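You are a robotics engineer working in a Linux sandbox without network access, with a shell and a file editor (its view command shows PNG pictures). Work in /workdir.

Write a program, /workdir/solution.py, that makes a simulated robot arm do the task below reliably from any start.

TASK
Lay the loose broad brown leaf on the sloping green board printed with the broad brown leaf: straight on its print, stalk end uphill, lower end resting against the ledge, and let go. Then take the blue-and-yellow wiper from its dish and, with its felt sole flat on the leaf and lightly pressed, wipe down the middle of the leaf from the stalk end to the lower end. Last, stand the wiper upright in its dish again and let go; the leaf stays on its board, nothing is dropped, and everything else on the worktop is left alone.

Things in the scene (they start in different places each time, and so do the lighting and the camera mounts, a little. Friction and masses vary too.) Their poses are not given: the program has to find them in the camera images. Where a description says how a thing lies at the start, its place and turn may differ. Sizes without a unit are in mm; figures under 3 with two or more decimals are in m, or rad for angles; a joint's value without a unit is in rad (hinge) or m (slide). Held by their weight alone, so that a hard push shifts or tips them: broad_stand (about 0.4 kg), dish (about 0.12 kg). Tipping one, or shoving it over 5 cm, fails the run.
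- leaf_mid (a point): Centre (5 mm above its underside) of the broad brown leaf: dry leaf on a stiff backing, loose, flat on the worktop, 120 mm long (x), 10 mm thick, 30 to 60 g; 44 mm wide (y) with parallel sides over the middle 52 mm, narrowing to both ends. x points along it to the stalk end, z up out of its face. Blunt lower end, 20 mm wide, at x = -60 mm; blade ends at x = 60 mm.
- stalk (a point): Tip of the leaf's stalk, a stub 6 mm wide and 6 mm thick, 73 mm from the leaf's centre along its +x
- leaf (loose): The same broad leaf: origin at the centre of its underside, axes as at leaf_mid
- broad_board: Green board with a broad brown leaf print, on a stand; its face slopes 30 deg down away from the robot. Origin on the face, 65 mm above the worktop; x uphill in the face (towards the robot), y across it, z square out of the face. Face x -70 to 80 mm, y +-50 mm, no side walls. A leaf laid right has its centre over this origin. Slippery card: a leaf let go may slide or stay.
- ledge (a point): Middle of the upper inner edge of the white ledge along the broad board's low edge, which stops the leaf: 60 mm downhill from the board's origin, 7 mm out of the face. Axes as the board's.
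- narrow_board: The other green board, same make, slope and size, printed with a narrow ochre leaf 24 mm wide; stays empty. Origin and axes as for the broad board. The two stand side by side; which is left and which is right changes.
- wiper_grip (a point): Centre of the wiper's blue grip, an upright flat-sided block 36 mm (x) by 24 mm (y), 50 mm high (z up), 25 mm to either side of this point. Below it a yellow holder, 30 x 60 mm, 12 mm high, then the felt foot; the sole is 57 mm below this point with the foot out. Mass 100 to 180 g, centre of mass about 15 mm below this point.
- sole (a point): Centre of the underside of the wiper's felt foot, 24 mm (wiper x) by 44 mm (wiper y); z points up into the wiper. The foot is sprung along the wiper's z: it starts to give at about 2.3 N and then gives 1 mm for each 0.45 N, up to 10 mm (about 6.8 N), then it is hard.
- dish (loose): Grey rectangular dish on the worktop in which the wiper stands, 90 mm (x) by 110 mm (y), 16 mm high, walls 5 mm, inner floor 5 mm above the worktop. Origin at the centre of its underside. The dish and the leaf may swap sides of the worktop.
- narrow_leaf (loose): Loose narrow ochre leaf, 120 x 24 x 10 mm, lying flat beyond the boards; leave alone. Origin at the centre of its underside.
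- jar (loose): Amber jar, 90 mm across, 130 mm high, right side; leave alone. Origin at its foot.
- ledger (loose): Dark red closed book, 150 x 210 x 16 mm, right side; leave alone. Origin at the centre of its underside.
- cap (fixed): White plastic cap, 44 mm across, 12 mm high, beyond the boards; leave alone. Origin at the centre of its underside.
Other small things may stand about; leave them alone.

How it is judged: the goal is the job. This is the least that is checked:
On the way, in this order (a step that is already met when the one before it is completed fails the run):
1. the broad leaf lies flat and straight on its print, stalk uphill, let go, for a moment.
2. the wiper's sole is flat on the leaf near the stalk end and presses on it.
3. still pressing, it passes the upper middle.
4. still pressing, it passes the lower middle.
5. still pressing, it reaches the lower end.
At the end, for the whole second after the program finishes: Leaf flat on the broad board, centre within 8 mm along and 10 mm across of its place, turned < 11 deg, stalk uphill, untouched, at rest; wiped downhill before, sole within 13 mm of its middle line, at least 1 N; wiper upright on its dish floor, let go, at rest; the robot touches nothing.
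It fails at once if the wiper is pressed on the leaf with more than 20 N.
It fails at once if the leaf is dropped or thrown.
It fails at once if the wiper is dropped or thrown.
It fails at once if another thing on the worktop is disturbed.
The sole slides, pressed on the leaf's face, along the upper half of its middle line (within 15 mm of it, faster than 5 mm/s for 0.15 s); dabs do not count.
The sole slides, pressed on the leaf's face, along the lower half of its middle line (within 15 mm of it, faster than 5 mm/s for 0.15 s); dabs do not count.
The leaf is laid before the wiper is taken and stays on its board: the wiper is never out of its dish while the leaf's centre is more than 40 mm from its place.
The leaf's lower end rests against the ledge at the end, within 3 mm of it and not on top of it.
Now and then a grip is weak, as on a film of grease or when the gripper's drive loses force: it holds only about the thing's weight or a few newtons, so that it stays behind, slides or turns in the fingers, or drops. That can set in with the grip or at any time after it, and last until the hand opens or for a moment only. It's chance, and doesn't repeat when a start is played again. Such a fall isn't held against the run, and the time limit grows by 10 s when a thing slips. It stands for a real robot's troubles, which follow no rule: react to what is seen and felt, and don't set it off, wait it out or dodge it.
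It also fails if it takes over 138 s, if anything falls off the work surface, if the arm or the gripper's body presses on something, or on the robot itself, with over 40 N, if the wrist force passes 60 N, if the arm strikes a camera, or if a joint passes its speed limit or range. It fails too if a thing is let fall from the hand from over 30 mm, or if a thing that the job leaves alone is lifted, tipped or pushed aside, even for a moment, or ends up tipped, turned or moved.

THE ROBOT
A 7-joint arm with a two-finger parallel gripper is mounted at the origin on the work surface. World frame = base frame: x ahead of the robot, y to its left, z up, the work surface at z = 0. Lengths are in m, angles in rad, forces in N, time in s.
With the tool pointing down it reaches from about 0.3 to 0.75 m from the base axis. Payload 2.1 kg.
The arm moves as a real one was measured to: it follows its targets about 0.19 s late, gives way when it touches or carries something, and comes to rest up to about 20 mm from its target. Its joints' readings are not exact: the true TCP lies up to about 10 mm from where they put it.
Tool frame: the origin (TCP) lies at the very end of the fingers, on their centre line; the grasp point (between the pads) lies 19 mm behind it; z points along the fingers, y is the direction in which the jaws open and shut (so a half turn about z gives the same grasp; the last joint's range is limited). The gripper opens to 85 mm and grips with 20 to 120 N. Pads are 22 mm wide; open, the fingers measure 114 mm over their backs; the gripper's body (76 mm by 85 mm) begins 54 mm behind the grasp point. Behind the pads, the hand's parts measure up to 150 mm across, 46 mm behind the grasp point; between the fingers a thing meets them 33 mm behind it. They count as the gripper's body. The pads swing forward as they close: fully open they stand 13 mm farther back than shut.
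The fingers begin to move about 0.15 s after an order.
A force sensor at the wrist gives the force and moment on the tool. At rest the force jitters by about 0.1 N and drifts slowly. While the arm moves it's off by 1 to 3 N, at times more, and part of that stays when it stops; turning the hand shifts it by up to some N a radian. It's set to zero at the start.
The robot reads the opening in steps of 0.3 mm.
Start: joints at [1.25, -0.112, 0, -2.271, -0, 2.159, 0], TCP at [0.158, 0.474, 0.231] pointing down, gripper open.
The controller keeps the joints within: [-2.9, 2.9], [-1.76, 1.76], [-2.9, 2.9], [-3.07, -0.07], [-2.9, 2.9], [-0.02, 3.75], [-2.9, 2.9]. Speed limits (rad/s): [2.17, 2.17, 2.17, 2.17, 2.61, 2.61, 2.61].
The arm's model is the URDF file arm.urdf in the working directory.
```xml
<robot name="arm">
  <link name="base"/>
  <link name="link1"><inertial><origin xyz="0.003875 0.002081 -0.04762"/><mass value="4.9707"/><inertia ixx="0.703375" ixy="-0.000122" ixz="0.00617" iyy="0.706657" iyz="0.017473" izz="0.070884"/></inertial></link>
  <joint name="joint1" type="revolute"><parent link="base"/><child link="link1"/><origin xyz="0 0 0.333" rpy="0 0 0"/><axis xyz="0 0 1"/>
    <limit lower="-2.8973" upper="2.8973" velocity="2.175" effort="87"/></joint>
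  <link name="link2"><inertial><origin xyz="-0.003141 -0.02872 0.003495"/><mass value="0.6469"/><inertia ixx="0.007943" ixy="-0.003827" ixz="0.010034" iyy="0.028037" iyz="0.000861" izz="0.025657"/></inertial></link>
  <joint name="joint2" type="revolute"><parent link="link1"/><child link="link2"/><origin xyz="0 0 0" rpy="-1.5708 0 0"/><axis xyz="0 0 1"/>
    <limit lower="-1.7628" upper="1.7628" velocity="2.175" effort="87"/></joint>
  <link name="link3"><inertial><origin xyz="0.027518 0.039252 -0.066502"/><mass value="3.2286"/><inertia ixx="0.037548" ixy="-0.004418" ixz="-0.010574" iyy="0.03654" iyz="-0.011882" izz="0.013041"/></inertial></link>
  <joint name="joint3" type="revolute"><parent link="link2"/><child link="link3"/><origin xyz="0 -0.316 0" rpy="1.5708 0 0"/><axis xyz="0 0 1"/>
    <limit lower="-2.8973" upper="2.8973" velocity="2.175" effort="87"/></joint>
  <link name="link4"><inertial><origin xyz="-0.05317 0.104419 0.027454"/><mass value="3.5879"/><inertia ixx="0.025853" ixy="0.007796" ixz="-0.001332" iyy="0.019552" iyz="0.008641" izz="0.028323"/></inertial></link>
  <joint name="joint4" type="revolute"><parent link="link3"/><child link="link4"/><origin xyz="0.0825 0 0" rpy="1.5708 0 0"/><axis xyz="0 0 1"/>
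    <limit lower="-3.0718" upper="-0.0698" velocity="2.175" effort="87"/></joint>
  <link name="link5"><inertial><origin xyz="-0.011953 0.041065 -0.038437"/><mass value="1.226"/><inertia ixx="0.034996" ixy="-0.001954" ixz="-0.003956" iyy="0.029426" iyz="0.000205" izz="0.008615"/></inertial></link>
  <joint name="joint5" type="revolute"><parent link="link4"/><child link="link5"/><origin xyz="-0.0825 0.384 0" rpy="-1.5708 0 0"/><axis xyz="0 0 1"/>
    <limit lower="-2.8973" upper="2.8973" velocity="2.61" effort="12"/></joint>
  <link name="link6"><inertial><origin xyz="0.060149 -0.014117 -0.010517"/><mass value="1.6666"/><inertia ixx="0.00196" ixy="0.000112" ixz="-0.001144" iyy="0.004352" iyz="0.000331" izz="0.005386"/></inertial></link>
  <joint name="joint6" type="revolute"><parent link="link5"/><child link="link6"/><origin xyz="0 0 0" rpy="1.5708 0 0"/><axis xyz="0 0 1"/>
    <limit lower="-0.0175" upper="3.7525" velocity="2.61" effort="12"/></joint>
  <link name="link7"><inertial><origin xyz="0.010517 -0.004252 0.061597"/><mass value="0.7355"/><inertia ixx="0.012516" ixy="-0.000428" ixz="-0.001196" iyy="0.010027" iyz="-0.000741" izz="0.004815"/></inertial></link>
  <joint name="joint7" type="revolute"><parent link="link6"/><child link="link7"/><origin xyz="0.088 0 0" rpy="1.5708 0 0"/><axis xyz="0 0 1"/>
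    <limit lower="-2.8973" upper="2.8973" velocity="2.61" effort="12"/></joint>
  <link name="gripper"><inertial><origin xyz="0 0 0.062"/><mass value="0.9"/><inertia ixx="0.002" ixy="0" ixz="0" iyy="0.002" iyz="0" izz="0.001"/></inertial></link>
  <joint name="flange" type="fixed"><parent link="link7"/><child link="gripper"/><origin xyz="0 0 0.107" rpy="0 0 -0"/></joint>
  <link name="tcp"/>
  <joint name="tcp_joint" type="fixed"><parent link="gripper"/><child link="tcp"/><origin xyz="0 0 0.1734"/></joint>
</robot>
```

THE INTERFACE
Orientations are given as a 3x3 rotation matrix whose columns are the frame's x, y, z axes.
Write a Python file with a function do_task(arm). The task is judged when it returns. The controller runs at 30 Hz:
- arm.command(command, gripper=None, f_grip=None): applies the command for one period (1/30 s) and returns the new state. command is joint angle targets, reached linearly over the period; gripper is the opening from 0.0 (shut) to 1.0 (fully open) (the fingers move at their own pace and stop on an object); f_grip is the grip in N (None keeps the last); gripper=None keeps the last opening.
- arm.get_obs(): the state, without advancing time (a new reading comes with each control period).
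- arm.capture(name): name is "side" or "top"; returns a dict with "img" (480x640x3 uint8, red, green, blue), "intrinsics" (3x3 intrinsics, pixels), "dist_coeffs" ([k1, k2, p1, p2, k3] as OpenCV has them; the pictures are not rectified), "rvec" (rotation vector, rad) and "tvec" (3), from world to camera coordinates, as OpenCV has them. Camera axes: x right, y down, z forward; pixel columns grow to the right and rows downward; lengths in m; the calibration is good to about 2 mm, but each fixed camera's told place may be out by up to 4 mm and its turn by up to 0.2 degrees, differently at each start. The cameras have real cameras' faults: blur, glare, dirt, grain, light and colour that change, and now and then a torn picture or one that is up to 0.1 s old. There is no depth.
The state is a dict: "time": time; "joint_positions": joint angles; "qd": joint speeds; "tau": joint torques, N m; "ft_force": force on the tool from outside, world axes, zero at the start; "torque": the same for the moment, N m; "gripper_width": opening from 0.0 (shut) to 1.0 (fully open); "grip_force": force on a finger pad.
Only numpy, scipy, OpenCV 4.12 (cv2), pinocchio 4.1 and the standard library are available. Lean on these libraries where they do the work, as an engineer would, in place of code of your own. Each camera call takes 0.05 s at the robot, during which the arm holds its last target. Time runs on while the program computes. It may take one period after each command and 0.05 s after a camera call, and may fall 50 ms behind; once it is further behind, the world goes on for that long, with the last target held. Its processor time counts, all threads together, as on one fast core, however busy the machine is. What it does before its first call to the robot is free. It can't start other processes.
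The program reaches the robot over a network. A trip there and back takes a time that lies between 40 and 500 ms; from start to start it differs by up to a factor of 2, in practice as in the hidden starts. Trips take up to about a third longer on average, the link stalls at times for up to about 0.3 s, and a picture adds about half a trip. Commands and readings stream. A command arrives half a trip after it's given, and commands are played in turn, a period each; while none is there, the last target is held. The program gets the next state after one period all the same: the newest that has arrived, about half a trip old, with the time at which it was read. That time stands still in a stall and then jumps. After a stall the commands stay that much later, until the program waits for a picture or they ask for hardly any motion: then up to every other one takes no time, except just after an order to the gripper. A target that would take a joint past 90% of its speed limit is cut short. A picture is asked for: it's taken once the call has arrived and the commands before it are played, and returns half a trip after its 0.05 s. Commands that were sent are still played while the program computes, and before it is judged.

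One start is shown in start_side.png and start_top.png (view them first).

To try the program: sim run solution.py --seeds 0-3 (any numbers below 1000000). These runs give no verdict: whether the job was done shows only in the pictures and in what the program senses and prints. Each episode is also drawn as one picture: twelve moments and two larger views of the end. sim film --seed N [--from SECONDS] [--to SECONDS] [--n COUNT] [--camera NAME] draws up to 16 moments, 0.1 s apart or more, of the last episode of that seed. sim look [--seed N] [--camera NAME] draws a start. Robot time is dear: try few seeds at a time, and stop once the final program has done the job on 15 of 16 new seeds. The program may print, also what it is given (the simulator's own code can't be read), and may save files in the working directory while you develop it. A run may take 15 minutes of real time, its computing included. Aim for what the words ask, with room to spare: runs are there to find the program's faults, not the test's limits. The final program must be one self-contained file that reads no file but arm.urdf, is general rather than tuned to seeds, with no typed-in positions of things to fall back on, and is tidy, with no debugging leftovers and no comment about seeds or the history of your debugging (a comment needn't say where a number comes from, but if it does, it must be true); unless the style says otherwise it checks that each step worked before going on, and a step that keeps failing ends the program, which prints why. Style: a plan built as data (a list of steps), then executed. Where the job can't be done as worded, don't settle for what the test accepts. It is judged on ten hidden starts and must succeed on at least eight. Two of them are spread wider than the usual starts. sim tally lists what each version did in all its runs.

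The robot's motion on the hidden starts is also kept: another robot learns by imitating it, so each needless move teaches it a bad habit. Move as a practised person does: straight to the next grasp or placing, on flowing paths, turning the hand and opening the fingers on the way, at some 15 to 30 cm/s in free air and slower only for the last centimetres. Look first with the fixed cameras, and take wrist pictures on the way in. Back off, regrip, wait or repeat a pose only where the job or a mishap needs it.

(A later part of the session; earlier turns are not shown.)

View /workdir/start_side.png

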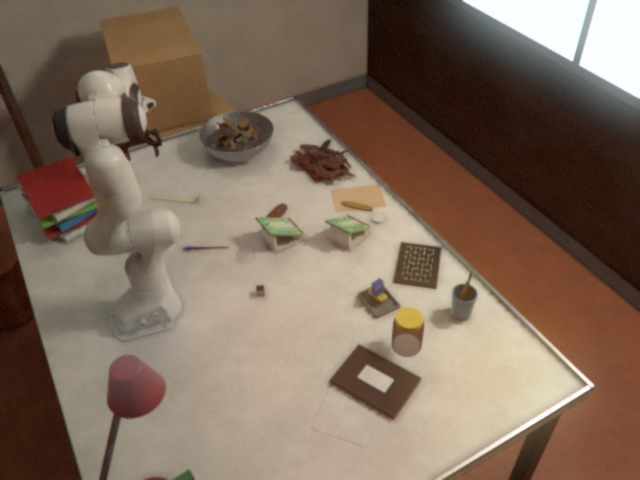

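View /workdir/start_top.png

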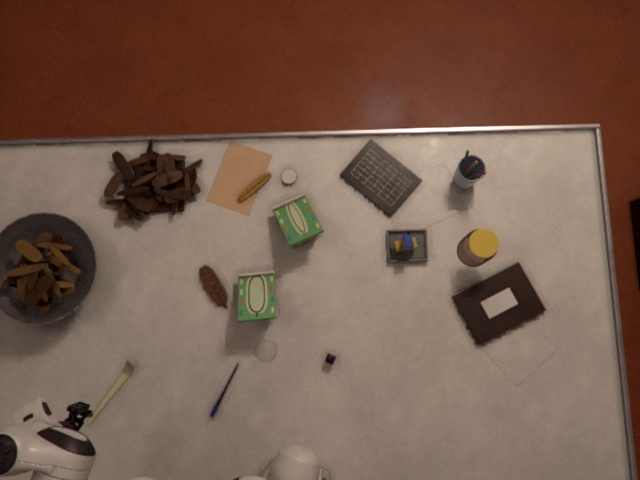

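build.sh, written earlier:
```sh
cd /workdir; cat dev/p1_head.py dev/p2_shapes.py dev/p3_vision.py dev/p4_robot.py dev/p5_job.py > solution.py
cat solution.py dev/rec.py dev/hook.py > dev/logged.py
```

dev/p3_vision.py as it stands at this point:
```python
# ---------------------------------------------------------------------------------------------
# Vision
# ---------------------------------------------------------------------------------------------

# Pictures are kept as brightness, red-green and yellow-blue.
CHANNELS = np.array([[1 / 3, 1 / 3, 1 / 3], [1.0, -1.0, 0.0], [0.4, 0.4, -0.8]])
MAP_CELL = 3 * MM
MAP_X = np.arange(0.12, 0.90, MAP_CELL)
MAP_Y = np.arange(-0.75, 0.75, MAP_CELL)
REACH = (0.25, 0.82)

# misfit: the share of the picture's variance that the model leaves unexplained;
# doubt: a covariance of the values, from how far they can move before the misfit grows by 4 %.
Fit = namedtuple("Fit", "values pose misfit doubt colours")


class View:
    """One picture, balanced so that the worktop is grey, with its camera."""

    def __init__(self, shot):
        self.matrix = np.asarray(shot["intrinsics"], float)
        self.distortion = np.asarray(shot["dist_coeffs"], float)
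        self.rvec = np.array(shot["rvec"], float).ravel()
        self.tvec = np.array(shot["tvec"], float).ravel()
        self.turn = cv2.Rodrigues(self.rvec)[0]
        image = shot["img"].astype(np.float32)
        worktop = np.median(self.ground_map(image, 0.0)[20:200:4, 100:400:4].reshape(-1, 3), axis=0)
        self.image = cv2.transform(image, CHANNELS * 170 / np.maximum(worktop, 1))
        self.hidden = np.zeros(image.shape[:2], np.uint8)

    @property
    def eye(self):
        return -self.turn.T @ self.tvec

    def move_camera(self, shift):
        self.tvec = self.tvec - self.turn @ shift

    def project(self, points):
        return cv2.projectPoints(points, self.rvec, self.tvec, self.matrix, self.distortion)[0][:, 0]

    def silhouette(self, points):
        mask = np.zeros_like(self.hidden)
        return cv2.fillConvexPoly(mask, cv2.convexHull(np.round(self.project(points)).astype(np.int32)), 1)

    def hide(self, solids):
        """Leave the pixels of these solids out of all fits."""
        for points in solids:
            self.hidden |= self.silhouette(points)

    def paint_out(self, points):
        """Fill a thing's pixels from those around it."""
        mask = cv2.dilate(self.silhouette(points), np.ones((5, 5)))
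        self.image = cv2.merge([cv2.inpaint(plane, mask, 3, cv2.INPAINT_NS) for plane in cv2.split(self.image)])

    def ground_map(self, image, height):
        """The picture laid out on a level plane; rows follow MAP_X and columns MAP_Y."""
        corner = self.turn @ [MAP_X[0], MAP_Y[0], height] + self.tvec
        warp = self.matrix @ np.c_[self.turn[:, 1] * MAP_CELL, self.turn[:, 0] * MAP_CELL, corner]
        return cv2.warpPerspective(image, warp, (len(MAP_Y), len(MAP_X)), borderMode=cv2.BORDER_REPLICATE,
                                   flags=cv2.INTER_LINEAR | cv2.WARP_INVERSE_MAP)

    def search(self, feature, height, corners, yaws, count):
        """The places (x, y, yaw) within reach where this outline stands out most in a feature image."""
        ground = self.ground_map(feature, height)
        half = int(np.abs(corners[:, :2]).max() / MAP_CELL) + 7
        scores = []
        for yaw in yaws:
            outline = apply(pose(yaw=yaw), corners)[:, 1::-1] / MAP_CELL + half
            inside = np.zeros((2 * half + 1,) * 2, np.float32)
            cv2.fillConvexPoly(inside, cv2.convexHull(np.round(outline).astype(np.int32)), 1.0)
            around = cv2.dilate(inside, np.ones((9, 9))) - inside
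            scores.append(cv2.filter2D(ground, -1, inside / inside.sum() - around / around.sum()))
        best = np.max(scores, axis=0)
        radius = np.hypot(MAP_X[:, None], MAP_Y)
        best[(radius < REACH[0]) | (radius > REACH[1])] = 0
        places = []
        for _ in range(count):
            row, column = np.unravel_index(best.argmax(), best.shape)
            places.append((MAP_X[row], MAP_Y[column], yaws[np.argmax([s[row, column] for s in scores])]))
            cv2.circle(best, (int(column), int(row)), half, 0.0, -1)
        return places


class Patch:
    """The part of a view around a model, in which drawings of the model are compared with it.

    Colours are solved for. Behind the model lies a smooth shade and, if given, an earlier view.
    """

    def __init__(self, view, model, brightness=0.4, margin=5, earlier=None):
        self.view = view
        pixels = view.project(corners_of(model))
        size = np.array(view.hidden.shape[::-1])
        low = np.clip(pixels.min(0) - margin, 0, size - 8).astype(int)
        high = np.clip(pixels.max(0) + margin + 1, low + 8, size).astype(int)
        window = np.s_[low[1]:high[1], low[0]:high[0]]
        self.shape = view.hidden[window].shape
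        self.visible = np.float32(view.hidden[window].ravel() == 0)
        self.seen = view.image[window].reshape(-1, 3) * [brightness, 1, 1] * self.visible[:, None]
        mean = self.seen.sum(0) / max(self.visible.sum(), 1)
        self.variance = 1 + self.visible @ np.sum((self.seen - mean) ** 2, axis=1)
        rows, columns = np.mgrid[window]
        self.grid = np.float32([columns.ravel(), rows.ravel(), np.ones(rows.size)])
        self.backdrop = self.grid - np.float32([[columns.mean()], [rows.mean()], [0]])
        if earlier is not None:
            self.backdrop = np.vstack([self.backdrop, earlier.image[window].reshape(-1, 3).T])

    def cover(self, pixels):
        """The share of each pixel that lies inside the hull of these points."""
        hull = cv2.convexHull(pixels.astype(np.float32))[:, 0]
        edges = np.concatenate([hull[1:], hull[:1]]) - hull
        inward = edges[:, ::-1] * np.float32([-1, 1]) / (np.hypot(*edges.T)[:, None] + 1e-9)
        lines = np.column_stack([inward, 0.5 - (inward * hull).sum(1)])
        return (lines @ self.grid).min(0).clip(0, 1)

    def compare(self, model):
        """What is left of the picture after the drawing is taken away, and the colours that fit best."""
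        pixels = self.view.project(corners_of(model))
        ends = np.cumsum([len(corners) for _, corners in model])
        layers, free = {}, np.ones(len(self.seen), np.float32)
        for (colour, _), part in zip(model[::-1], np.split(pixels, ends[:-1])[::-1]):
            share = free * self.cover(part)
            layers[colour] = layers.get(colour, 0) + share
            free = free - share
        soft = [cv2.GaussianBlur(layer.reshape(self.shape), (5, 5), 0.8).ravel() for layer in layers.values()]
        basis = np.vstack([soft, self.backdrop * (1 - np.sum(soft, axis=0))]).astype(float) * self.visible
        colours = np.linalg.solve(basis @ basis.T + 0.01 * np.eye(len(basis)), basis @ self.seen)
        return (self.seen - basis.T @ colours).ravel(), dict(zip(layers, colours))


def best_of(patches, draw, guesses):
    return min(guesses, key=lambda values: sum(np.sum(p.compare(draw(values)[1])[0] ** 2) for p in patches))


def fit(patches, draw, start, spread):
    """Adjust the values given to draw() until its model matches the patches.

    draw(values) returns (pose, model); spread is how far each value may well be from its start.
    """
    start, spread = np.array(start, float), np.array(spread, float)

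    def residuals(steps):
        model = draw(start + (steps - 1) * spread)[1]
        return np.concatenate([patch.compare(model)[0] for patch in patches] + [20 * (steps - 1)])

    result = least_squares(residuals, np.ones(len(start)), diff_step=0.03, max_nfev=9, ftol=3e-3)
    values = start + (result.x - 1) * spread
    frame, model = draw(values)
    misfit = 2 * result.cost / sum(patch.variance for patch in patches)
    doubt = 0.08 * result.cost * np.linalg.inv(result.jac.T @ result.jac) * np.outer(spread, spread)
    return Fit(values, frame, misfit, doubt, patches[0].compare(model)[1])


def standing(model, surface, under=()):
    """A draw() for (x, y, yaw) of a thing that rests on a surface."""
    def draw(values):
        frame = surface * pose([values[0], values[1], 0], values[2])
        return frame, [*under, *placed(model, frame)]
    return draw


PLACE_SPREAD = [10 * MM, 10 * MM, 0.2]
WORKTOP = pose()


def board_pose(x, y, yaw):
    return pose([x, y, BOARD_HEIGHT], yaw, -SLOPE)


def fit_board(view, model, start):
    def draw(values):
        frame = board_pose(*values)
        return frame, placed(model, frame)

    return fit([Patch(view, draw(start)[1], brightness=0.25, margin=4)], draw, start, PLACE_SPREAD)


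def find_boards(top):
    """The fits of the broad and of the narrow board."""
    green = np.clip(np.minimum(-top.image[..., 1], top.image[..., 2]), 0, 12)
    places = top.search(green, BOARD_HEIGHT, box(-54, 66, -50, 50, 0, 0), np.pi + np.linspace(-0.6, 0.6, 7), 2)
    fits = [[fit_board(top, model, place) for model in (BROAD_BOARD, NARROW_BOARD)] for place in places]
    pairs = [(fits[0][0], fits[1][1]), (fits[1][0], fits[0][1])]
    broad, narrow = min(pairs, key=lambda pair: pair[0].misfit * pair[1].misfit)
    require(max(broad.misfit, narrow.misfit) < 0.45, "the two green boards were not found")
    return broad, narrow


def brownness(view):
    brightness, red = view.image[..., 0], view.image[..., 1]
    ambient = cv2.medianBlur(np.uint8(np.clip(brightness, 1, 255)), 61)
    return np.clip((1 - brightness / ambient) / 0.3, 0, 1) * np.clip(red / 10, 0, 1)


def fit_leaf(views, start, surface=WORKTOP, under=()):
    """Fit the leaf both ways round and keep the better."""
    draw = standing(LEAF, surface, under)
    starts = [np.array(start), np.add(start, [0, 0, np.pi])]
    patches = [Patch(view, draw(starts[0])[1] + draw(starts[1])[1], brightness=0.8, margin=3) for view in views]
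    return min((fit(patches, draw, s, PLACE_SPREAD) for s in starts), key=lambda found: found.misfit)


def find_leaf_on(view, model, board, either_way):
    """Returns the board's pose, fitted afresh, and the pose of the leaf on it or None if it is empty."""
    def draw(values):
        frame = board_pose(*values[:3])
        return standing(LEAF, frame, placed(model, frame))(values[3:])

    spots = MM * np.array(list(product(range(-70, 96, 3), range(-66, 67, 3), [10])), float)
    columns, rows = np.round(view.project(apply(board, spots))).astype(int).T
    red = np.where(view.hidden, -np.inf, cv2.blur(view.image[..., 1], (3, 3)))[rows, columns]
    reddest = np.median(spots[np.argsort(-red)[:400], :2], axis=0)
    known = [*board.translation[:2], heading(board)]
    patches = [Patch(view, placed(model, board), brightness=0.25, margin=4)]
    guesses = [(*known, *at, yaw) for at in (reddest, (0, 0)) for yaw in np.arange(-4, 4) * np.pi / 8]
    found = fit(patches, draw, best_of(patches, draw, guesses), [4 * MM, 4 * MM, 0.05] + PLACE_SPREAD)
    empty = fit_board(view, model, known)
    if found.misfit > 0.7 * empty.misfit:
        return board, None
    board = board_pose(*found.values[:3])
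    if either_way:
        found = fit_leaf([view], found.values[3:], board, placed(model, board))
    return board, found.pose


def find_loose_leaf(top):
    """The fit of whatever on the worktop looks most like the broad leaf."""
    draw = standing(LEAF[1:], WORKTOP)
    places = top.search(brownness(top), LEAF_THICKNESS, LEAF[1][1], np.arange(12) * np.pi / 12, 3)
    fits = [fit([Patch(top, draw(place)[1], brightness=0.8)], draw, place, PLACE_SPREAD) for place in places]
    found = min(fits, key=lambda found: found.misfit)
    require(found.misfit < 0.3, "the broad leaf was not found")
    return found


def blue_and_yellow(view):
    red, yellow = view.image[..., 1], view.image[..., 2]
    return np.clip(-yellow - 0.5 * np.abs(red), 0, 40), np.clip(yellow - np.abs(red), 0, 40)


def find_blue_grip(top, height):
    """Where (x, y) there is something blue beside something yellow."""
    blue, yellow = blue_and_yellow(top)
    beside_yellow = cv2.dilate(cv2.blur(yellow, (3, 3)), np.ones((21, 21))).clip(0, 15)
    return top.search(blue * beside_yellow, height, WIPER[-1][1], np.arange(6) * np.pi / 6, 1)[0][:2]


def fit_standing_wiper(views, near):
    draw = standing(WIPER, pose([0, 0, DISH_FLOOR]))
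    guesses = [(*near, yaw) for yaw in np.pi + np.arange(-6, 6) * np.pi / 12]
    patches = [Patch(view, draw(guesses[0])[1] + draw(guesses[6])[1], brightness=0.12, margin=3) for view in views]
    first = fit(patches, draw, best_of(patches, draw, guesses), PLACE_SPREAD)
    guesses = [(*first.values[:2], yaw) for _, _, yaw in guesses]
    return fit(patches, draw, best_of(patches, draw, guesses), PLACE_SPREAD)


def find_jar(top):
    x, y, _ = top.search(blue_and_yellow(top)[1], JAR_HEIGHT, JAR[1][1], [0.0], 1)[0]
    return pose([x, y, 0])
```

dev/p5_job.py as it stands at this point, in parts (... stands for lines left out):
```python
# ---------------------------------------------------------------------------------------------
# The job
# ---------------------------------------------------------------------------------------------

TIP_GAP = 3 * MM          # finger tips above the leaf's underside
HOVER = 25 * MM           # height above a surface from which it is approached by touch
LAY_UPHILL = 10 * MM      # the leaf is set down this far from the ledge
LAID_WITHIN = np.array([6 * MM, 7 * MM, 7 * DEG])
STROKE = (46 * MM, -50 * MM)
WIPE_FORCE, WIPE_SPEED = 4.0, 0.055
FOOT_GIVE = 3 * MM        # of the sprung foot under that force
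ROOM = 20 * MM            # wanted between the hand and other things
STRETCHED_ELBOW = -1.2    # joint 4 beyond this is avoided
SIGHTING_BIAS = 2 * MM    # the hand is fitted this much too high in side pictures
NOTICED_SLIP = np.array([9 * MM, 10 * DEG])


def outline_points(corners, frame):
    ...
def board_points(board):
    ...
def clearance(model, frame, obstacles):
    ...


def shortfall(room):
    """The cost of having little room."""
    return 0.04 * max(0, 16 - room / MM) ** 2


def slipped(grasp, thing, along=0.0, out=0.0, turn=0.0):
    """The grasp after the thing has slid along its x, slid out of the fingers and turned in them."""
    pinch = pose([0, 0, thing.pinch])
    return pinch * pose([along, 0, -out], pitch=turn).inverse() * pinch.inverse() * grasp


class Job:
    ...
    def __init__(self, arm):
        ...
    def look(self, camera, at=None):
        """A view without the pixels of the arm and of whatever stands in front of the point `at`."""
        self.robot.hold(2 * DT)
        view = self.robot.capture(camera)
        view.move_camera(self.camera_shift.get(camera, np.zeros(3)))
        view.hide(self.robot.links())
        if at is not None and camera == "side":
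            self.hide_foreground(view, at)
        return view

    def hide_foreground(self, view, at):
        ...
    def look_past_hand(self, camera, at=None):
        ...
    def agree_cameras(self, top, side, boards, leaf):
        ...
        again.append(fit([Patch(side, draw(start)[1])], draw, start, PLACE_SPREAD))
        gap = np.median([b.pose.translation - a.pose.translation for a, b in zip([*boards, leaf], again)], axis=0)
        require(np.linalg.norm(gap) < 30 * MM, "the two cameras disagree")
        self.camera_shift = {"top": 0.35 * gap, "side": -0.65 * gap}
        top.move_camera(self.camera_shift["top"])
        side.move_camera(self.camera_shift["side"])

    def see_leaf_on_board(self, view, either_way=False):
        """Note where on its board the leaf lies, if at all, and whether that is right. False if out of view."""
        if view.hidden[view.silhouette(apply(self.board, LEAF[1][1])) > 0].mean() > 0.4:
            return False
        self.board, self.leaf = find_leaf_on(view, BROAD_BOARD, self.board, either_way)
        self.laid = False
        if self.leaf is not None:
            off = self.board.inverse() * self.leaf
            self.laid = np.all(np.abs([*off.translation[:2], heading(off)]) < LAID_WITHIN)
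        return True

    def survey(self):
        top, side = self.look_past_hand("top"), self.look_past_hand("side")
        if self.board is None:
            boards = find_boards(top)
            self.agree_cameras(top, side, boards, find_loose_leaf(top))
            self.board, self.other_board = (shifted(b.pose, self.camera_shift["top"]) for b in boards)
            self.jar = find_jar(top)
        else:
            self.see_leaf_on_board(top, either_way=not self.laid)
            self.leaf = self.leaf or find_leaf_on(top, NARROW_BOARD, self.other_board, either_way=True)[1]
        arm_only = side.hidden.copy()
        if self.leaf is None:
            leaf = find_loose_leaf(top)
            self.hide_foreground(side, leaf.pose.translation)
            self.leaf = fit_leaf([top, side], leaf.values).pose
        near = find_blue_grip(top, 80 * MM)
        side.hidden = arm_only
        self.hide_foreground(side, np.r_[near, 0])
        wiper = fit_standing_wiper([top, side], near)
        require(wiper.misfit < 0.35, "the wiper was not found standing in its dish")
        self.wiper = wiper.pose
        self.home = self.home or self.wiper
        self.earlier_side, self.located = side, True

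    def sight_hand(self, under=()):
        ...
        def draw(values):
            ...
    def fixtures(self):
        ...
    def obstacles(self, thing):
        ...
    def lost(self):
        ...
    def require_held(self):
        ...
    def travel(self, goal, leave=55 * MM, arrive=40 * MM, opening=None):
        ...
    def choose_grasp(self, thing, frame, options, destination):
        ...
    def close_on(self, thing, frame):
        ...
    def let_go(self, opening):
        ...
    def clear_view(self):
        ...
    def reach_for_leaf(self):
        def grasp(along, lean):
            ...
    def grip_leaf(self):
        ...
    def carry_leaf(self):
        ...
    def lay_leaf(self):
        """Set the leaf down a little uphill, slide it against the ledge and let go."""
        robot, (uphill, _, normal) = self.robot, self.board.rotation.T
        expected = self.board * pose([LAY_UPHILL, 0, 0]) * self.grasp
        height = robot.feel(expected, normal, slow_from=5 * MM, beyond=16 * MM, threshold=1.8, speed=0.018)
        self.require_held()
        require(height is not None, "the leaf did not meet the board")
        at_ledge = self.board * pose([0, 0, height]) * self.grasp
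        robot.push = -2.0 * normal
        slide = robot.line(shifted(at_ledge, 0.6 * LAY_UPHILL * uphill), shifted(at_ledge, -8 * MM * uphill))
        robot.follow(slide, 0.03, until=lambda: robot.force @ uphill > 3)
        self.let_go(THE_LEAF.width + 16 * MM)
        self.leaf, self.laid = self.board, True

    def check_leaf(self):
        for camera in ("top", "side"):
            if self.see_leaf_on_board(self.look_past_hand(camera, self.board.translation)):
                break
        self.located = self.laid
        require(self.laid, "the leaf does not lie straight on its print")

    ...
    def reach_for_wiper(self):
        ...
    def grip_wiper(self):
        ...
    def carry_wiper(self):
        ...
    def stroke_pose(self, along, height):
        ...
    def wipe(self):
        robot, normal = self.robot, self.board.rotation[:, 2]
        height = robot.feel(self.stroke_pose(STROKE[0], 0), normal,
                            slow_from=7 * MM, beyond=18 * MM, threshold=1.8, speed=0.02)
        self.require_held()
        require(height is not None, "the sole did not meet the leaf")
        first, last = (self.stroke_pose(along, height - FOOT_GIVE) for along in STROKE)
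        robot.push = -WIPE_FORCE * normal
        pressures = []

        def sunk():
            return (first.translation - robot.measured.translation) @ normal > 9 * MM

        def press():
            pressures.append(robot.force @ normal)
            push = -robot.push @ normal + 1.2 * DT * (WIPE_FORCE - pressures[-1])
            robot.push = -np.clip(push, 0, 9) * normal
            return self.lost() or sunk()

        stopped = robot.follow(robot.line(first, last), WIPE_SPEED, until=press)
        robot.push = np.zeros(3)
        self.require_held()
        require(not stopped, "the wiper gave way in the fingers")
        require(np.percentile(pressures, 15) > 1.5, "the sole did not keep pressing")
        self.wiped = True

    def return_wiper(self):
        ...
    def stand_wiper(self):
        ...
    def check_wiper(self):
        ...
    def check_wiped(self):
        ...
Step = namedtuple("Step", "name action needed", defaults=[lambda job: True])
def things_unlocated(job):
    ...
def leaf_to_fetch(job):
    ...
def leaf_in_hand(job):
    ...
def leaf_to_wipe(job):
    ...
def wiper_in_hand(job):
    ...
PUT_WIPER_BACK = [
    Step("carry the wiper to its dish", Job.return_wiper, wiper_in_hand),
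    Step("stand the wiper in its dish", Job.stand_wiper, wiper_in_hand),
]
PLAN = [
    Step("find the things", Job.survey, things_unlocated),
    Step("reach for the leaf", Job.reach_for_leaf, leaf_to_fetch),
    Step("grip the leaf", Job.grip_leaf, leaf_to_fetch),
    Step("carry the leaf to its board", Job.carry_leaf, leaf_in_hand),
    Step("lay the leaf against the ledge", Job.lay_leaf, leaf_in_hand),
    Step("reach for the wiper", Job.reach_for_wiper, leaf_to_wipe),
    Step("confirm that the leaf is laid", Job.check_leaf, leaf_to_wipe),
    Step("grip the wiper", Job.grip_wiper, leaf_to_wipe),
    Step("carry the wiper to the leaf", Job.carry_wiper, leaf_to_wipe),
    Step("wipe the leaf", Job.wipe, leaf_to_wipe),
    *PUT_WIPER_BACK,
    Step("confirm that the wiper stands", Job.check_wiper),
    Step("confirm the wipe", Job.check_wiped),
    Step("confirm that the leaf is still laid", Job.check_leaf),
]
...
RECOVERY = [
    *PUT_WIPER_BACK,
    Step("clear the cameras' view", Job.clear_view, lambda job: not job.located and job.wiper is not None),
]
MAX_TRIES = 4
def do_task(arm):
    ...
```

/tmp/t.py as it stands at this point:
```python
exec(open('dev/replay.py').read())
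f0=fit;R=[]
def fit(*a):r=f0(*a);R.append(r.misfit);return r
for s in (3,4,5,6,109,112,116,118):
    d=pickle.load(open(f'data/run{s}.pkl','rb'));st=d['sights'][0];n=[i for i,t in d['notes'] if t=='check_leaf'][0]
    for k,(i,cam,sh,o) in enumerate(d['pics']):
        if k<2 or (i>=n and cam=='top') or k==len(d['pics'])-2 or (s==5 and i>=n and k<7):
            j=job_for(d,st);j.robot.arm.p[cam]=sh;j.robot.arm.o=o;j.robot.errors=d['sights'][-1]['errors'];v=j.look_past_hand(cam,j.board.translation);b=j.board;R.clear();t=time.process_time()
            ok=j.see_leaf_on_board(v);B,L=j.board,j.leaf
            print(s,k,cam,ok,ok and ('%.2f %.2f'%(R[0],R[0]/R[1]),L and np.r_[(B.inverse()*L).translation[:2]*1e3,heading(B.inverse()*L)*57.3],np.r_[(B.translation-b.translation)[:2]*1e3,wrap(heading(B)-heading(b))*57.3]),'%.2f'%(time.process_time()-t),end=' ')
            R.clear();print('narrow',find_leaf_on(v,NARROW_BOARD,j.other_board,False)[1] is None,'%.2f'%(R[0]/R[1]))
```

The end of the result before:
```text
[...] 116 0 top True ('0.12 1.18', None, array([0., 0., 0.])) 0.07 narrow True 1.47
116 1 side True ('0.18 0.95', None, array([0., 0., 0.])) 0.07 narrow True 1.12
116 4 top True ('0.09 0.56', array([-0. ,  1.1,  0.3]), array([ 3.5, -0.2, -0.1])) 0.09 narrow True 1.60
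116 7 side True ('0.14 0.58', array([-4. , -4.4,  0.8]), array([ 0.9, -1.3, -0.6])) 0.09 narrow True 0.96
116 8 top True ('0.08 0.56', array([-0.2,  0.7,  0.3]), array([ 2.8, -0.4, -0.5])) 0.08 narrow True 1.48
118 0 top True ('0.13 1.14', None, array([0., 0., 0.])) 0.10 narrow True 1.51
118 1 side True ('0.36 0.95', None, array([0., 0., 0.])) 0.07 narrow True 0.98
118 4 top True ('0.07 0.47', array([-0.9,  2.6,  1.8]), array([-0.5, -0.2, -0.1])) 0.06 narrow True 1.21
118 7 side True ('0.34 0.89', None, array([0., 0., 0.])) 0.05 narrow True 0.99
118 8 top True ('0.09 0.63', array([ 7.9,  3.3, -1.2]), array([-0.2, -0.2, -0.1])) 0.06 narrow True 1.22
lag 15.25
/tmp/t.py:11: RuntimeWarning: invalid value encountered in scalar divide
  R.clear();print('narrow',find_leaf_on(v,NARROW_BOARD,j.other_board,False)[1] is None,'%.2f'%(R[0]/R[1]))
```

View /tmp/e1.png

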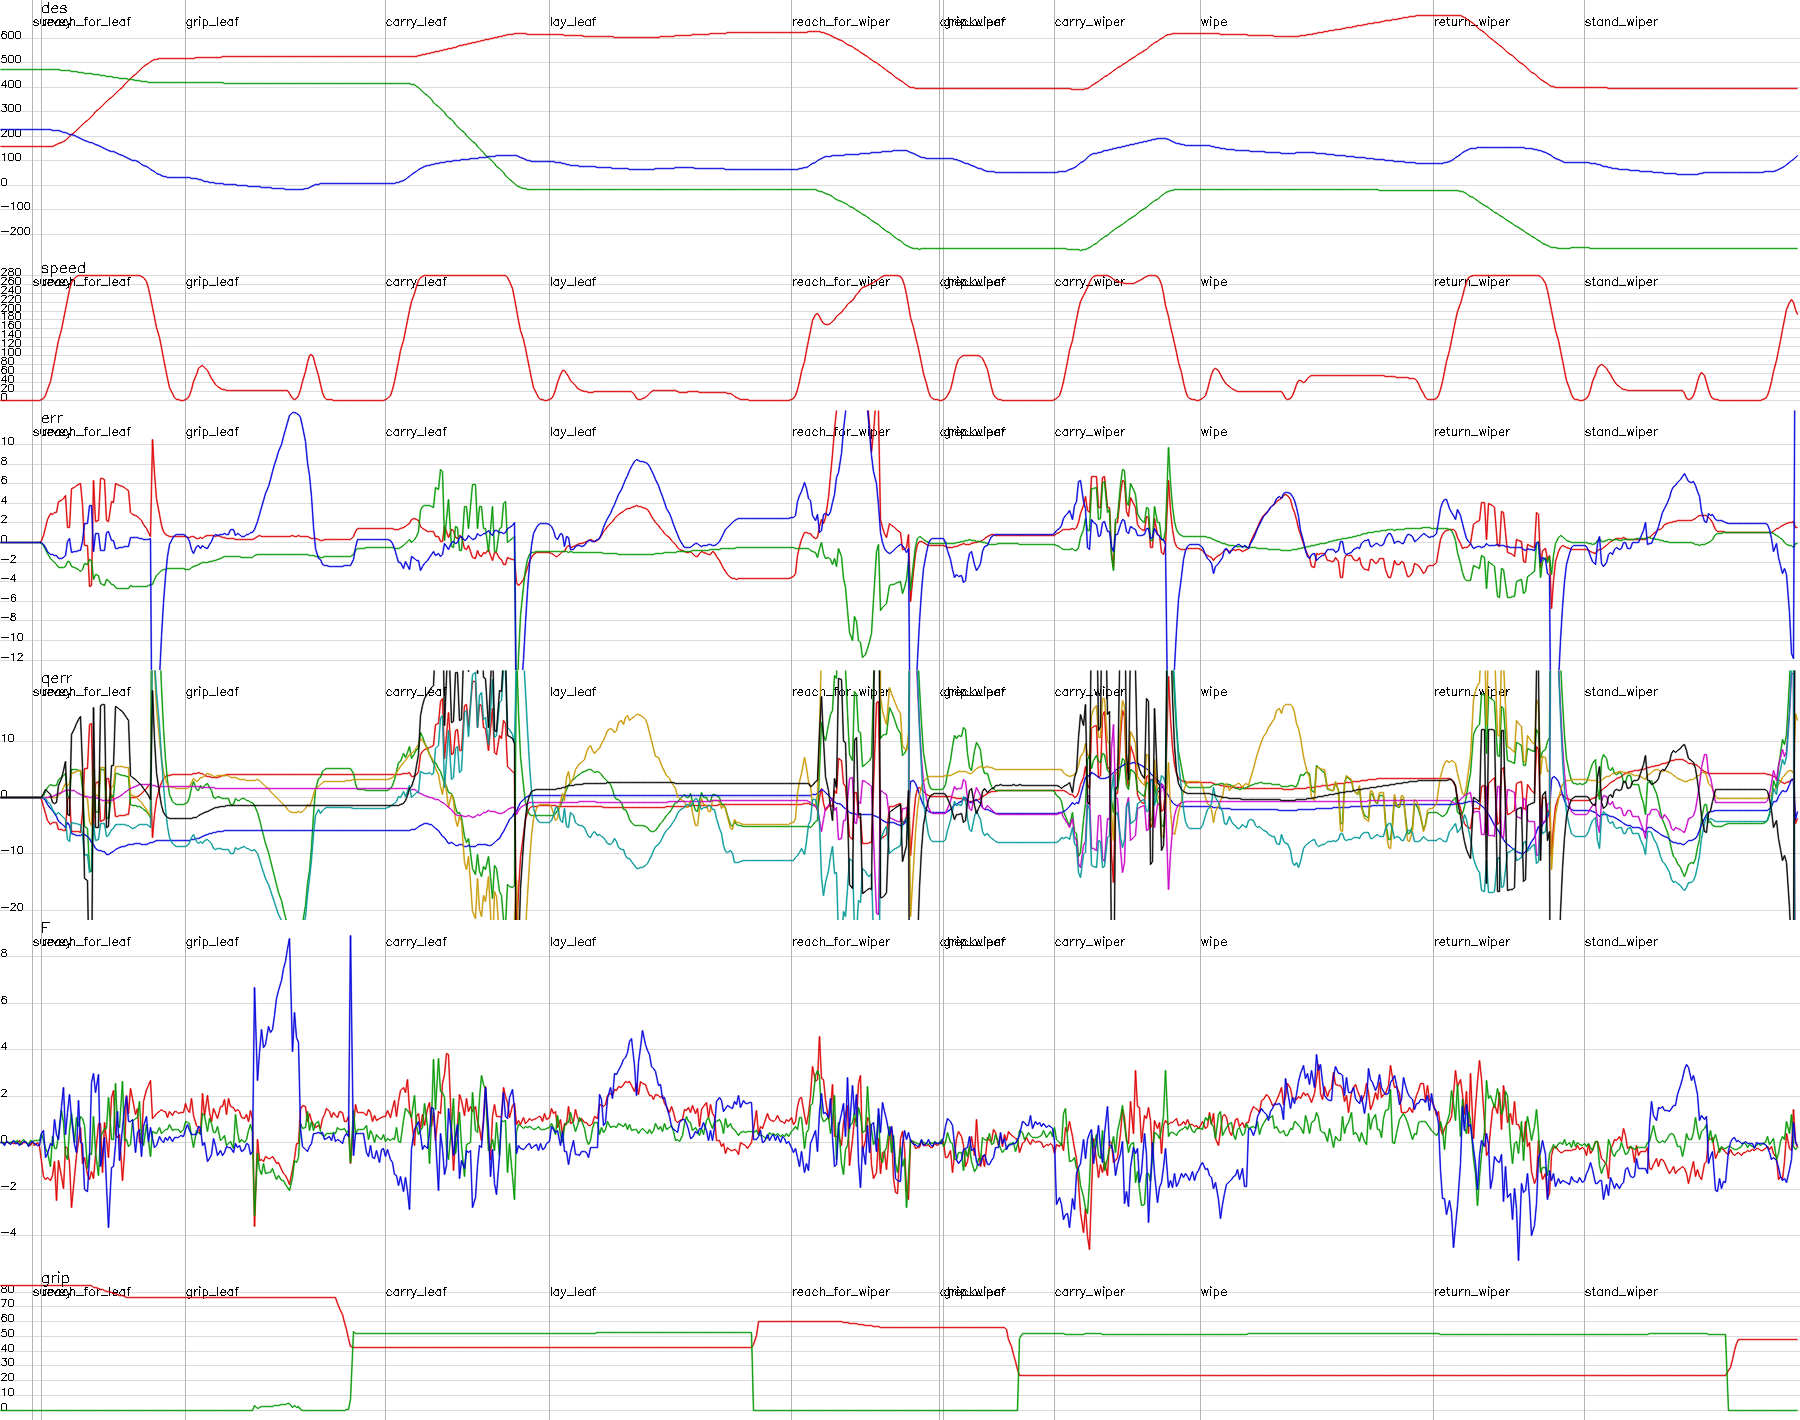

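```bash
cd /workdir; python3 - <<'E'
def rep(s,a,b):
    assert a in s,a
    return s.replace(a,b)
p='dev/p3_vision.py';s=open(p).read()
s=rep(s,'''    Colours are solved for. Behind the model lies a smooth shade and, if given, an earlier view.
''','''    Colours are solved for. Behind the model lies a smooth shade and, if given, an earlier view.
    A snug patch follows the model's outline instead of its bounding box.
''')
s=rep(s,"margin=5, earlier=None):","margin=5, earlier=None, snug=False):")
s=rep(s,'''        self.visible = np.float32(view.hidden[window].ravel() == 0)
''','''        visible = view.hidden[window] == 0
        if snug:
            visible &= cv2.dilate(view.silhouette(corners_of(model))[window], np.ones((3, 3)), iterations=margin) > 0
        self.visible = np.float32(visible.ravel())
''')
s=rep(s,'''    patches = [Patch(view, placed(model, board), brightness=0.25, margin=4)]
    guesses = [(*known, *at, yaw) for at in (reddest, (0, 0)) for yaw in np.arange(-4, 4) * np.pi / 8]
    found = fit(patches, draw, best_of(patches, draw, guesses), [4 * MM, 4 * MM, 0.05] + PLACE_SPREAD)
    empty = fit_board(view, model, known)
    if found.misfit > 0.7 * empty.misfit:
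''','''    patches = [Patch(view, placed(model + LEAF, board), brightness=0.25, margin=1, snug=True)]
    askew = best_of(patches, draw, [(*known, *reddest, yaw) for yaw in np.arange(-4, 4) * np.pi / 8])
    spread = [4 * MM, 4 * MM, 0.05] + PLACE_SPREAD
    found = min((fit(patches, draw, start, spread) for start in (askew, (*known, 0, 0, 0))), key=lambda f: f.misfit)
    empty = fit(patches, lambda values: (None, placed(model, board_pose(*values))), known, spread[:3])
    if not found.misfit < 0.75 * empty.misfit:
''')
open(p,'w').write(s)
p='dev/p5_job.py';s=open(p).read()
s=rep(s,"-8 * MM * uphill","-5 * MM * uphill");s=rep(s,"= 4.0, 0.055","= 3.6, 0.055");s=rep(s,"TIP_GAP = 3","TIP_GAP = 4");s=rep(s,"FOOT_GIVE = 3","FOOT_GIVE = 2")
s=rep(s,"threshold=1.8, speed=0.02)","threshold=1.8, speed=0.016)");s=rep(s,"threshold=1.8, speed=0.018)","threshold=1.8, speed=0.015)")
s=rep(s,"np.percentile(pressures, 15) > 1.5","np.percentile(pressures, 15) > 1.2")
open(p,'w').write(s)
E
sh dev/build.sh; sed -i 's/(R\[0\],R\[0\]\/R\[1\])/(min(R[:2]),min(R[:2])\/R[2])/; s/(R\[0\]\/R\[1\])/(min(R[:2])\/R[2])/' /tmp/t.py; cp /tmp/t.py dev/tleaf.py; OMP_NUM_THREADS=1 python3 /tmp/t.py 2>&1 | sed 's/array//g'
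```

```text
/tmp/t.py:11: RuntimeWarning: invalid value encountered in scalar divide
  R.clear();print('narrow',find_leaf_on(v,NARROW_BOARD,j.other_board,False)[1] is None,'%.2f'%(min(R[:2])/R[2]))
3 0 top True ('0.12 1.56', None, ([0., 0., 0.])) 0.14 narrow True 1.61
3 1 side True ('0.16 0.90', None, ([0., 0., 0.])) 0.10 narrow True 0.91
3 4 top True ('0.04 0.23', ([0.2, 3.8, 0.2]), ([ 2.1, -0.6,  0.1])) 0.12 narrow True 2.10
3 8 side False False 0.00 narrow True 1.00
3 9 top True ('0.04 0.24', ([0.5, 4.2, 0.7]), ([ 0.8, -0.8, -0.3])) 0.12 narrow True 2.09
4 0 top True ('0.20 1.32', None, ([0., 0., 0.])) 0.11 narrow True 1.63
4 1 side True ('0.28 0.92', None, ([0., 0., 0.])) 0.10 narrow False 0.74
4 4 top True ('0.05 0.26', ([-0. ,  2.1,  0.4]), ([ 2.1, -0.2,  0.3])) 0.13 narrow True 1.57
4 8 side True ('0.12 0.67', ([-2.7,  1.5, -1. ]), ([-0.1,  0.8,  1.2])) 0.11 narrow False 0.54
4 9 top True ('0.05 0.26', ([-0.5,  2. ,  0.5]), ([ 1.2, -0.2,  0.3])) 0.12 narrow True 1.60
5 0 top True ('0.11 1.37', None, ([0., 0., 0.])) 0.13 narrow True 1.56
5 1 side True ('0.19 0.94', None, ([0., 0., 0.])) 0.11 narrow True 0.96
5 4 top False False 0.00 narrow True 1.52
5 5 side True ('0.10 0.61', ([ 0.2, 11.8, -0.1]), ([ 1.2, -0.7,  0.6])) 0.10 narrow True 0.99
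5 6 side True ('0.22 0.86', None, ([0., 0., 0.])) 0.12 narrow True 1.00
5 8 side True ('0.09 0.57', ([-1. , 12.5, -1.6]), ([-0.2, -0.7,  0.2])) 0.10 narrow True 0.96
5 9 top False False 0.00 narrow True 1.53
6 0 top True ('0.15 1.17', None, ([0., 0., 0.])) 0.10 narrow True 1.54
6 1 side True ('0.28 0.94', None, ([0., 0., 0.])) 0.11 narrow True 0.84
6 4 top True ('0.06 0.38', ([-0.5,  2.8, -0.7]), ([-0.1, -0.1, -0.1])) 0.10 narrow True 1.74
6 8 side True ('0.13 0.79', None, ([0., 0., 0.])) 0.10 narrow True 0.83
6 9 top True ('0.07 0.40', ([-0.7,  2.6, -0.8]), ([-0.2, -0. , -0.2])) 0.10 narrow True 1.58
109 0 top True ('0.13 1.47', None, ([0., 0., 0.])) 0.11 narrow True 1.02
109 1 side True ('0.23 0.83', None, ([0., 0., 0.])) 0.12 narrow True 0.96
109 4 top True ('0.04 0.21', ([-0.3,  1.4,  1.5]), ([-0.1, -0.1, -0.6])) 0.09 narrow True 1.26
109 7 side True ('0.08 0.55', ([-0.5, -0.6, -2.1]), ([-1.9,  1.1,  0.8])) 0.12 narrow True nan
109 8 top True ('0.05 0.26', ([-0.7,  0.8,  0.6]), ([-2.7,  0. , -0.3])) 0.11 narrow True 1.23
112 0 top True ('0.12 1.79', None, ([0., 0., 0.])) 0.13 narrow True 0.97
112 1 side True ('0.18 0.92', None, ([0., 0., 0.])) 0.10 narrow False 0.60
112 4 top True ('0.05 0.30', ([ 0.3,  2.8, -0.9]), ([5. , 1.5, 2.3])) 0.13 narrow True 2.68
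112 7 side True ('0.08 0.59', ([-0.5,  1.3, -2.2]), ([2.2, 1.5, 2.2])) 0.13 narrow False 0.54
112 8 top True ('0.05 0.30', ([-0. ,  2.9, -0.8]), ([3.2, 1.6, 1.7])) 0.12 narrow True 1.41
116 0 top True ('0.12 1.35', None, ([0., 0., 0.])) 0.11 narrow True 1.60
116 1 side True ('0.18 0.93', None, ([0., 0., 0.])) 0.10 narrow True 1.01
116 4 top True ('0.05 0.37', ([0.4, 1.1, 0.1]), ([ 3.6, -0.1, -0.1])) 0.10 narrow True 1.66
116 7 side True ('0.08 0.45', ([-4.1, -3.6,  0.4]), ([ 0.9, -0.2,  0.1])) 0.13 narrow True 1.01
116 8 top True ('0.05 0.39', ([0.2, 0.8, 0.2]), ([ 3. , -0.4, -0.5])) 0.10 narrow True 2.03
118 0 top True ('0.12 1.02', None, ([0., 0., 0.])) 0.14 narrow True 1.07
118 1 side True ('0.24 0.89', None, ([0., 0., 0.])) 0.10 narrow True 0.87
118 4 top True ('0.07 0.39', ([-0.9,  2.7,  1.7]), ([-0.4, -0.1, -0. ])) 0.11 narrow True 1.37
118 7 side True ('0.15 0.71', ([-1.9,  1. , -0.3]), ([-0. , -0.4,  0.2])) 0.09 narrow True 0.95
118 8 top True ('0.08 0.49', ([-1. ,  2.3,  0.4]), ([-0.5, -0.1, -0.1])) 0.09 narrow True 1.28
```

```bash
cd /workdir; python3 - <<'E'
def rep(s,a,b):
    assert a in s,a
    return s.replace(a,b)
p='dev/p5_job.py';s=open(p).read()
a=s.index("    def see_leaf_on_board");b=s.index("    def survey")
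s=s[:a]+'''    def board_in_view(self, view):
        return view.hidden[view.silhouette(apply(self.board, corners_of(LEAF))) > 0].mean() < 0.35

    def see_leaf_on_board(self, top, either_way=False):
        self.board, self.leaf = find_leaf_on(top, BROAD_BOARD, self.board, either_way)
        self.laid = self.leaf is not None and lies_right(self.board, self.leaf, LAID_WITHIN)

'''+s[b:]
s=rep(s,'''        for camera in ("top", "side"):
            if self.see_leaf_on_board(self.look_past_hand(camera, self.board.translation)):
                break
''','''        """The side camera, whose view of the board is flat and only shows gross faults, is the stand-in."""
        top = self.look_past_hand("top")
        if self.board_in_view(top):
            self.see_leaf_on_board(top)
        elif self.board_in_view(side := self.look_past_hand("side", self.board.translation)):
            board, leaf = find_leaf_on(side, BROAD_BOARD, self.board, either_way=False)
            self.laid = leaf is None or lies_right(board, leaf, 1.4 * LAID_WITHIN)
''')
s=rep(s,"def slipped(",'''def lies_right(board, leaf, within):
    off = board.inverse() * leaf
    return np.all(np.abs([*off.translation[:2], heading(off)]) < within)


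def slipped(''')
s=rep(s,' and camera == "side"','')
open(p,'w').write(s)
E
cat > dev/inj.sh <<'E'
# usage: inj.sh seed step delay_ticks dur_ticks opening_mm
cd /workdir; sh dev/build.sh; cp dev/logged.py dev/inj_$1.py
cat >> dev/inj_$1.py <<P
_c=Rec.command
def command(s,c,gripper=None,f_grip=None):
    n=[i for i,t in s.notes if t=='$2']
    if n and $3<=len(s.log)-n[0]<$3+$4:gripper=$5/85
    return _c(s,c,gripper,f_grip)
Rec.command=command
P
sim run dev/inj_$1.py --seeds $1 > /tmp/inj$1.txt 2>&1; mv $(grep -o '/workdir/data/r[0-9]*.pkl' /tmp/inj$1.txt) data/run$1.pkl; cat /tmp/inj$1.txt
E
sh dev/inj.sh 101 carry_leaf 32 10 50; sh dev/inj.sh 105 carry_wiper 35 10 29;  sh dev/inj.sh 107 wipe 70 12 24.5
```

```text
seed 101: ran (55.55 s, 2.57 s of it while the program computed)
  peaks (forces smoothed over 0.04 s; joint_speed as a share of its limit): {'wrist_N': 9.87, 'joint_speed': 0.61}
  printed:
      0.0 survey    WIPER [388.2 375.5 176.5] 0.054
       board [ 575.1 -155.2   65. ] leaf [ 357.5 -398.9    0. ] 61 wiper [388.2 375.5   5. ] 176 shift [-0.6 -4.7  0. ]
      1.4 reach_for_leaf    grasp [0.  0.  1.9] 0 76.0
       sight [ 2.8 -0.8] 0.102 e [-2.   2.1 -4.3] track [-0.4  0.2  0.4]
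      6.0 grip_leaf    feel 0.6 [-0.4 -0.   0.6]
      8.8 carry_leaf e [-1.9  2.3 -4.8] track [-0.6  1.6  1.9]
    Could not carry the leaf to its board: the leaf slipped out of the fingers.
     11.6 clear_view  14.0 survey    LEAF None board moved [0. 0. 0.]
       LEAF None board moved [0. 0. 0.]
       WIPER [388.2 375.3 176.2] 0.037
       board [ 575.1 -155.2   65. ] leaf [738.5  32.4   0. ] 161 wiper [388.2 375.3   5. ] 176 shift [-0.6 -4.7  0. ]
     15.6 reach_for_leaf    grasp [0.  0.  1.9] 0 76.0
       sight [ 0.5 -1.8] 0.062 e [-3.5  2.1 -5.9] track [-1.4 -0.4  1. ]
     19.0 grip_leaf    feel -0.2 [-0.2  0.3 -0.2]
    Could not grip the leaf: the fingers did not close on the leaf.
     22.0 clear_view  24.9 survey    LEAF None board moved [0. 0. 0.]
       LEAF None board moved [0. 0. 0.]
       WIPER [388.2 375.5 176.2] 0.055
       board [ 575.1 -155.2   65. ] leaf [738.8  30.6   0. ] 164 wiper [388.2 375.5   5. ] 176 shift [-0.6 -4.7  0. ]
     26.3 reach_for_leaf    grasp [0.  0.  1.9] 0 76.0
       sight [-0.3 -0.4] 0.063 e [-3.5  1.7 -6.2] track [ 0.9 -0.5  3.7]
     29.8 grip_leaf    feel -0.5 [-0.4  0.9 -0.5]
    Could not grip the leaf: the fingers did not close on the leaf.
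     32.8 clear_view  35.6 survey    LEAF None board moved [0. 0. 0.]
       LEAF None board moved [0. 0. 0.]
       WIPER [388.1 375.4 176.5] 0.052
       board [ 575.1 -155.2   65. ] leaf [739.4  28.5   0. ] 164 wiper [388.1 375.4   5. ] 176 shift [-0.6 -4.7  0. ]
     37.0 reach_for_leaf    grasp [0.  0.  1.9] 0 76.0
       sight [0.3 0.1] 0.059 e [-3.6  1.9 -6.1] track [-1.5 -1.3  1. ]
     40.4 grip_leaf    feel -0.4 [-0.4  1.  -0.4]
    Could not grip the leaf: the fingers did not close on the leaf.
     43.3 clear_view  46.2 survey    LEAF None board moved [0. 0. 0.]
       LEAF None board moved [0. 0. 0.]
       WIPER [388.2 375.5 176.2] 0.053
       board [ 575.1 -155.2   65. ] leaf [739.6  26.7   0. ] 166 wiper [388.2 375.5   5. ] 176 shift [-0.6 -4.7  0. ]
     47.6 reach_for_leaf    grasp [0.  0.  1.9] 0 76.0
       sight [-0.2  0.1] 0.053 e [-3.4  1.8 -6.1] track [-1.5 -1.3  1. ]
     51.0 grip_leaf    feel -0.4 [-0.6  1.3 -0.4]
    Could not grip the leaf: the fingers did not close on the leaf.
    Giving up: this step keeps failing.
     54.0 FILE /workdir/data/r7581369140.pkl
seed 101 drawn, picture: /workdir/pics/film_24_101.png
1 run
seed 105: ran (32.02 s, 1.66 s of it while the program computed)
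  peaks (forces smoothed over 0.04 s; joint_speed as a share of its limit): {'wrist_N': 7.57, 'joint_speed': 0.62}
  printed:
      0.0 survey    WIPER [484.2 303.9 192.5] 0.073
       board [595.5 113.1  65. ] leaf [ 435.3 -406.     0. ] 70 wiper [484.2 303.9   5. ] -167 shift [ -7.7 -11.6   0. ]
      1.4 reach_for_leaf    grasp [0.  0.  1.9] 0 76.0
       sight [9.  2.7] 0.070 e [-1.6  9.4 -2.6] track [-0.6  0.2  0.7]
      6.0 grip_leaf    feel 2.7 [ 0.9 -0.4  2.7]
      8.8 carry_leaf    sight [-4.  -0.3  0.9] 0.093    sight [-3.8  3.3  2.1  6.6  3.3] 0.085 e [-1.3  8.6 -6.1] track [-0.3 -0.7  2.8]
     12.5 lay_leaf    feel -1.0 [-0.5  2.6 -1. ]
     16.0 reach_for_wiper    grasp [-5.2  0.  42.7] 16 56.0
     18.0 check_leaf    LEAF [0.8 2.3 1.8] board moved [ 0.8 -0.2 -0.1]
     18.6 grip_wiper  20.2 carry_wiper e [-1.3  8.6 -6.3] track [-0.1 -2.4  3.6]
    Could not carry the wiper to the leaf: the wiper slipped out of the fingers.
     22.6 clear_view  24.8 survey    LEAF [0.5 2.3 1.8] board moved [-1.3 -0.4  0.1]
       WIPER [815.9  65.5 183.9] 0.379
    Could not find the things: the wiper was not found standing in its dish.
     26.2 clear_view  26.4 survey    LEAF [0.5 2.4 1.8] board moved [ 0.  0. -0.]
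       WIPER [815.9  65.5 184. ] 0.379
    Could not find the things: the wiper was not found standing in its dish.
     27.6 clear_view  27.9 survey    LEAF [0.5 2.4 1.8] board moved [-0. -0.  0.]
       WIPER [815.9  65.5 183.8] 0.38
    Could not find the things: the wiper was not found standing in its dish.
     29.1 clear_view  29.3 survey    LEAF [0.5 2.4 1.8] board moved [ 0.  0. -0.]
       WIPER [815.9  65.5 183.9] 0.378
    Could not find the things: the wiper was not found standing in its dish.
    Giving up: this step keeps failing.
     30.6 FILE /workdir/data/r7631105949.pkl
seed 105 drawn, picture: /workdir/pics/film_25_105.png
1 run
seed 107: ran (71.16 s, 2.22 s of it while the program computed)
  peaks (forces smoothed over 0.04 s; joint_speed as a share of its limit): {'wrist_N': 10.62, 'joint_speed': 0.7}
  printed:
      0.0 survey    WIPER [ 558.1 -390.1  177.5] 0.074
       board [541.5  52.2  65. ] leaf [508.3 256.4   0. ] 60 wiper [ 558.1 -390.1    5. ] 177 shift [-7.9  3.8  0. ]
      1.8 reach_for_leaf    grasp [0.  0.  1.9] 0 76.0
       sight [ 1.4 -6.7] 0.096 e [-5.6 -2.7 -7.2] track [ 0.3 -1.7  0.5]
      5.1 grip_leaf    feel -2.2 [-0.8 -1.5 -2.2]
      8.3 carry_leaf    sight [0.5 0.9 6.5] 0.089    sight [ 0.8  2.7  5.2  4.7 -1.7] 0.086 e [-6.2 -3.4 -4.6] track [-0.2 -1.5  1.1]
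     11.5 lay_leaf    feel 0.9 [-0.5  1.1  0.9]
     15.0 reach_for_wiper    grasp [-2.6  0.  42.2] 8 56.0
     17.4 check_leaf    LEAF [ 0.5 -1.4  0.1] board moved [-0.5 -0.1 -0. ]
     18.3 grip_wiper  20.0 carry_wiper    sight [0.9 2.4 1.2] 0.082    sight [ 0.9  3.3  0.5  1.8 -0.1] 0.081 e [-5.4 -2.  -3.3] track [-0.2  0.   0.9]
     23.4 wipe    feel 1.0 [-1.2 -0.7  0.9]
    Could not wipe the leaf: the wiper slipped out of the fingers.
     27.0 clear_view  29.3 survey    LEAF [ 0.4 -1.8  0.5] board moved [-2.1 -0.1 -0.1]
       WIPER [722.2  75.3 241.1] 0.263
       board [538.9  52.   65. ] leaf [538.4  53.7  65.2] -176 wiper [722.2  75.3   5. ] -119 shift [-7.9  3.8  0. ]
     31.1 reach_for_wiper    grasp [-2.6  0.  42.2] 8 56.0
     33.8 check_leaf    LEAF [-2.6 -8.7 -2.1] board moved [ 0.9 -3.5  1.5]
     35.5 grip_wiper Could not grip the wiper: the fingers did not close on the wiper.
     37.3 clear_view  40.0 survey    LEAF [-0.  -1.9  0.4] board moved [-0.1 -0.1 -0. ]
       WIPER [725.2  77.4 241.3] 0.276
       board [538.8  51.9  65. ] leaf [538.7  53.8  65. ] -176 wiper [725.2  77.4   5. ] -119 shift [-7.9  3.8  0. ]
     41.7 reach_for_wiper    grasp [-2.6  0.  42.2] 8 56.0
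     44.5 check_leaf    LEAF [-2.  -8.7 -1.5] board moved [ 1.  -3.3  1.5]
     46.2 grip_wiper Could not grip the wiper: the fingers did not close on the wiper.
     48.0 clear_view  50.7 survey    LEAF [ 0.1 -1.9  0.5] board moved [ 0.  0. -0.]
       WIPER [729.3  78.2 241.1] 0.267
       board [538.8  51.9  65. ] leaf [538.6  53.8  65.1] -176 wiper [729.3  78.2   5. ] -119 shift [-7.9  3.8  0. ]
     52.4 reach_for_wiper    grasp [-2.6  0.  42.2] 8 56.0
     55.2 check_leaf    LEAF [-2.4 -8.9 -1.5] board moved [ 0.9 -3.3  1.5]
     56.9 grip_wiper Could not grip the wiper: the fingers did not close on the wiper.
     58.7 clear_view  61.4 survey    LEAF [ 0.3 -1.7  0.4] board moved [0. 0. 0.]
       WIPER [733.6  79.6 239.9] 0.272
       board [538.9  51.9  65. ] leaf [538.5  53.6  65.2] -176 wiper [733.6  79.6   5. ] -120 shift [-7.9  3.8  0. ]
     63.2 reach_for_wiper    grasp [-2.6  0.  42.2] 8 56.0
     65.9 check_leaf    LEAF [-2.2 -8.6 -1.7] board moved [ 1.  -3.2  1.5]
     67.6 grip_wiper Could not grip the wiper: the fingers did not close on the wiper.
    Giving up: this step keeps failing.
     69.4 FILE /workdir/data/r7721359621.pkl
seed 107 drawn, picture: /workdir/pics/film_26_107.png
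1 run
```

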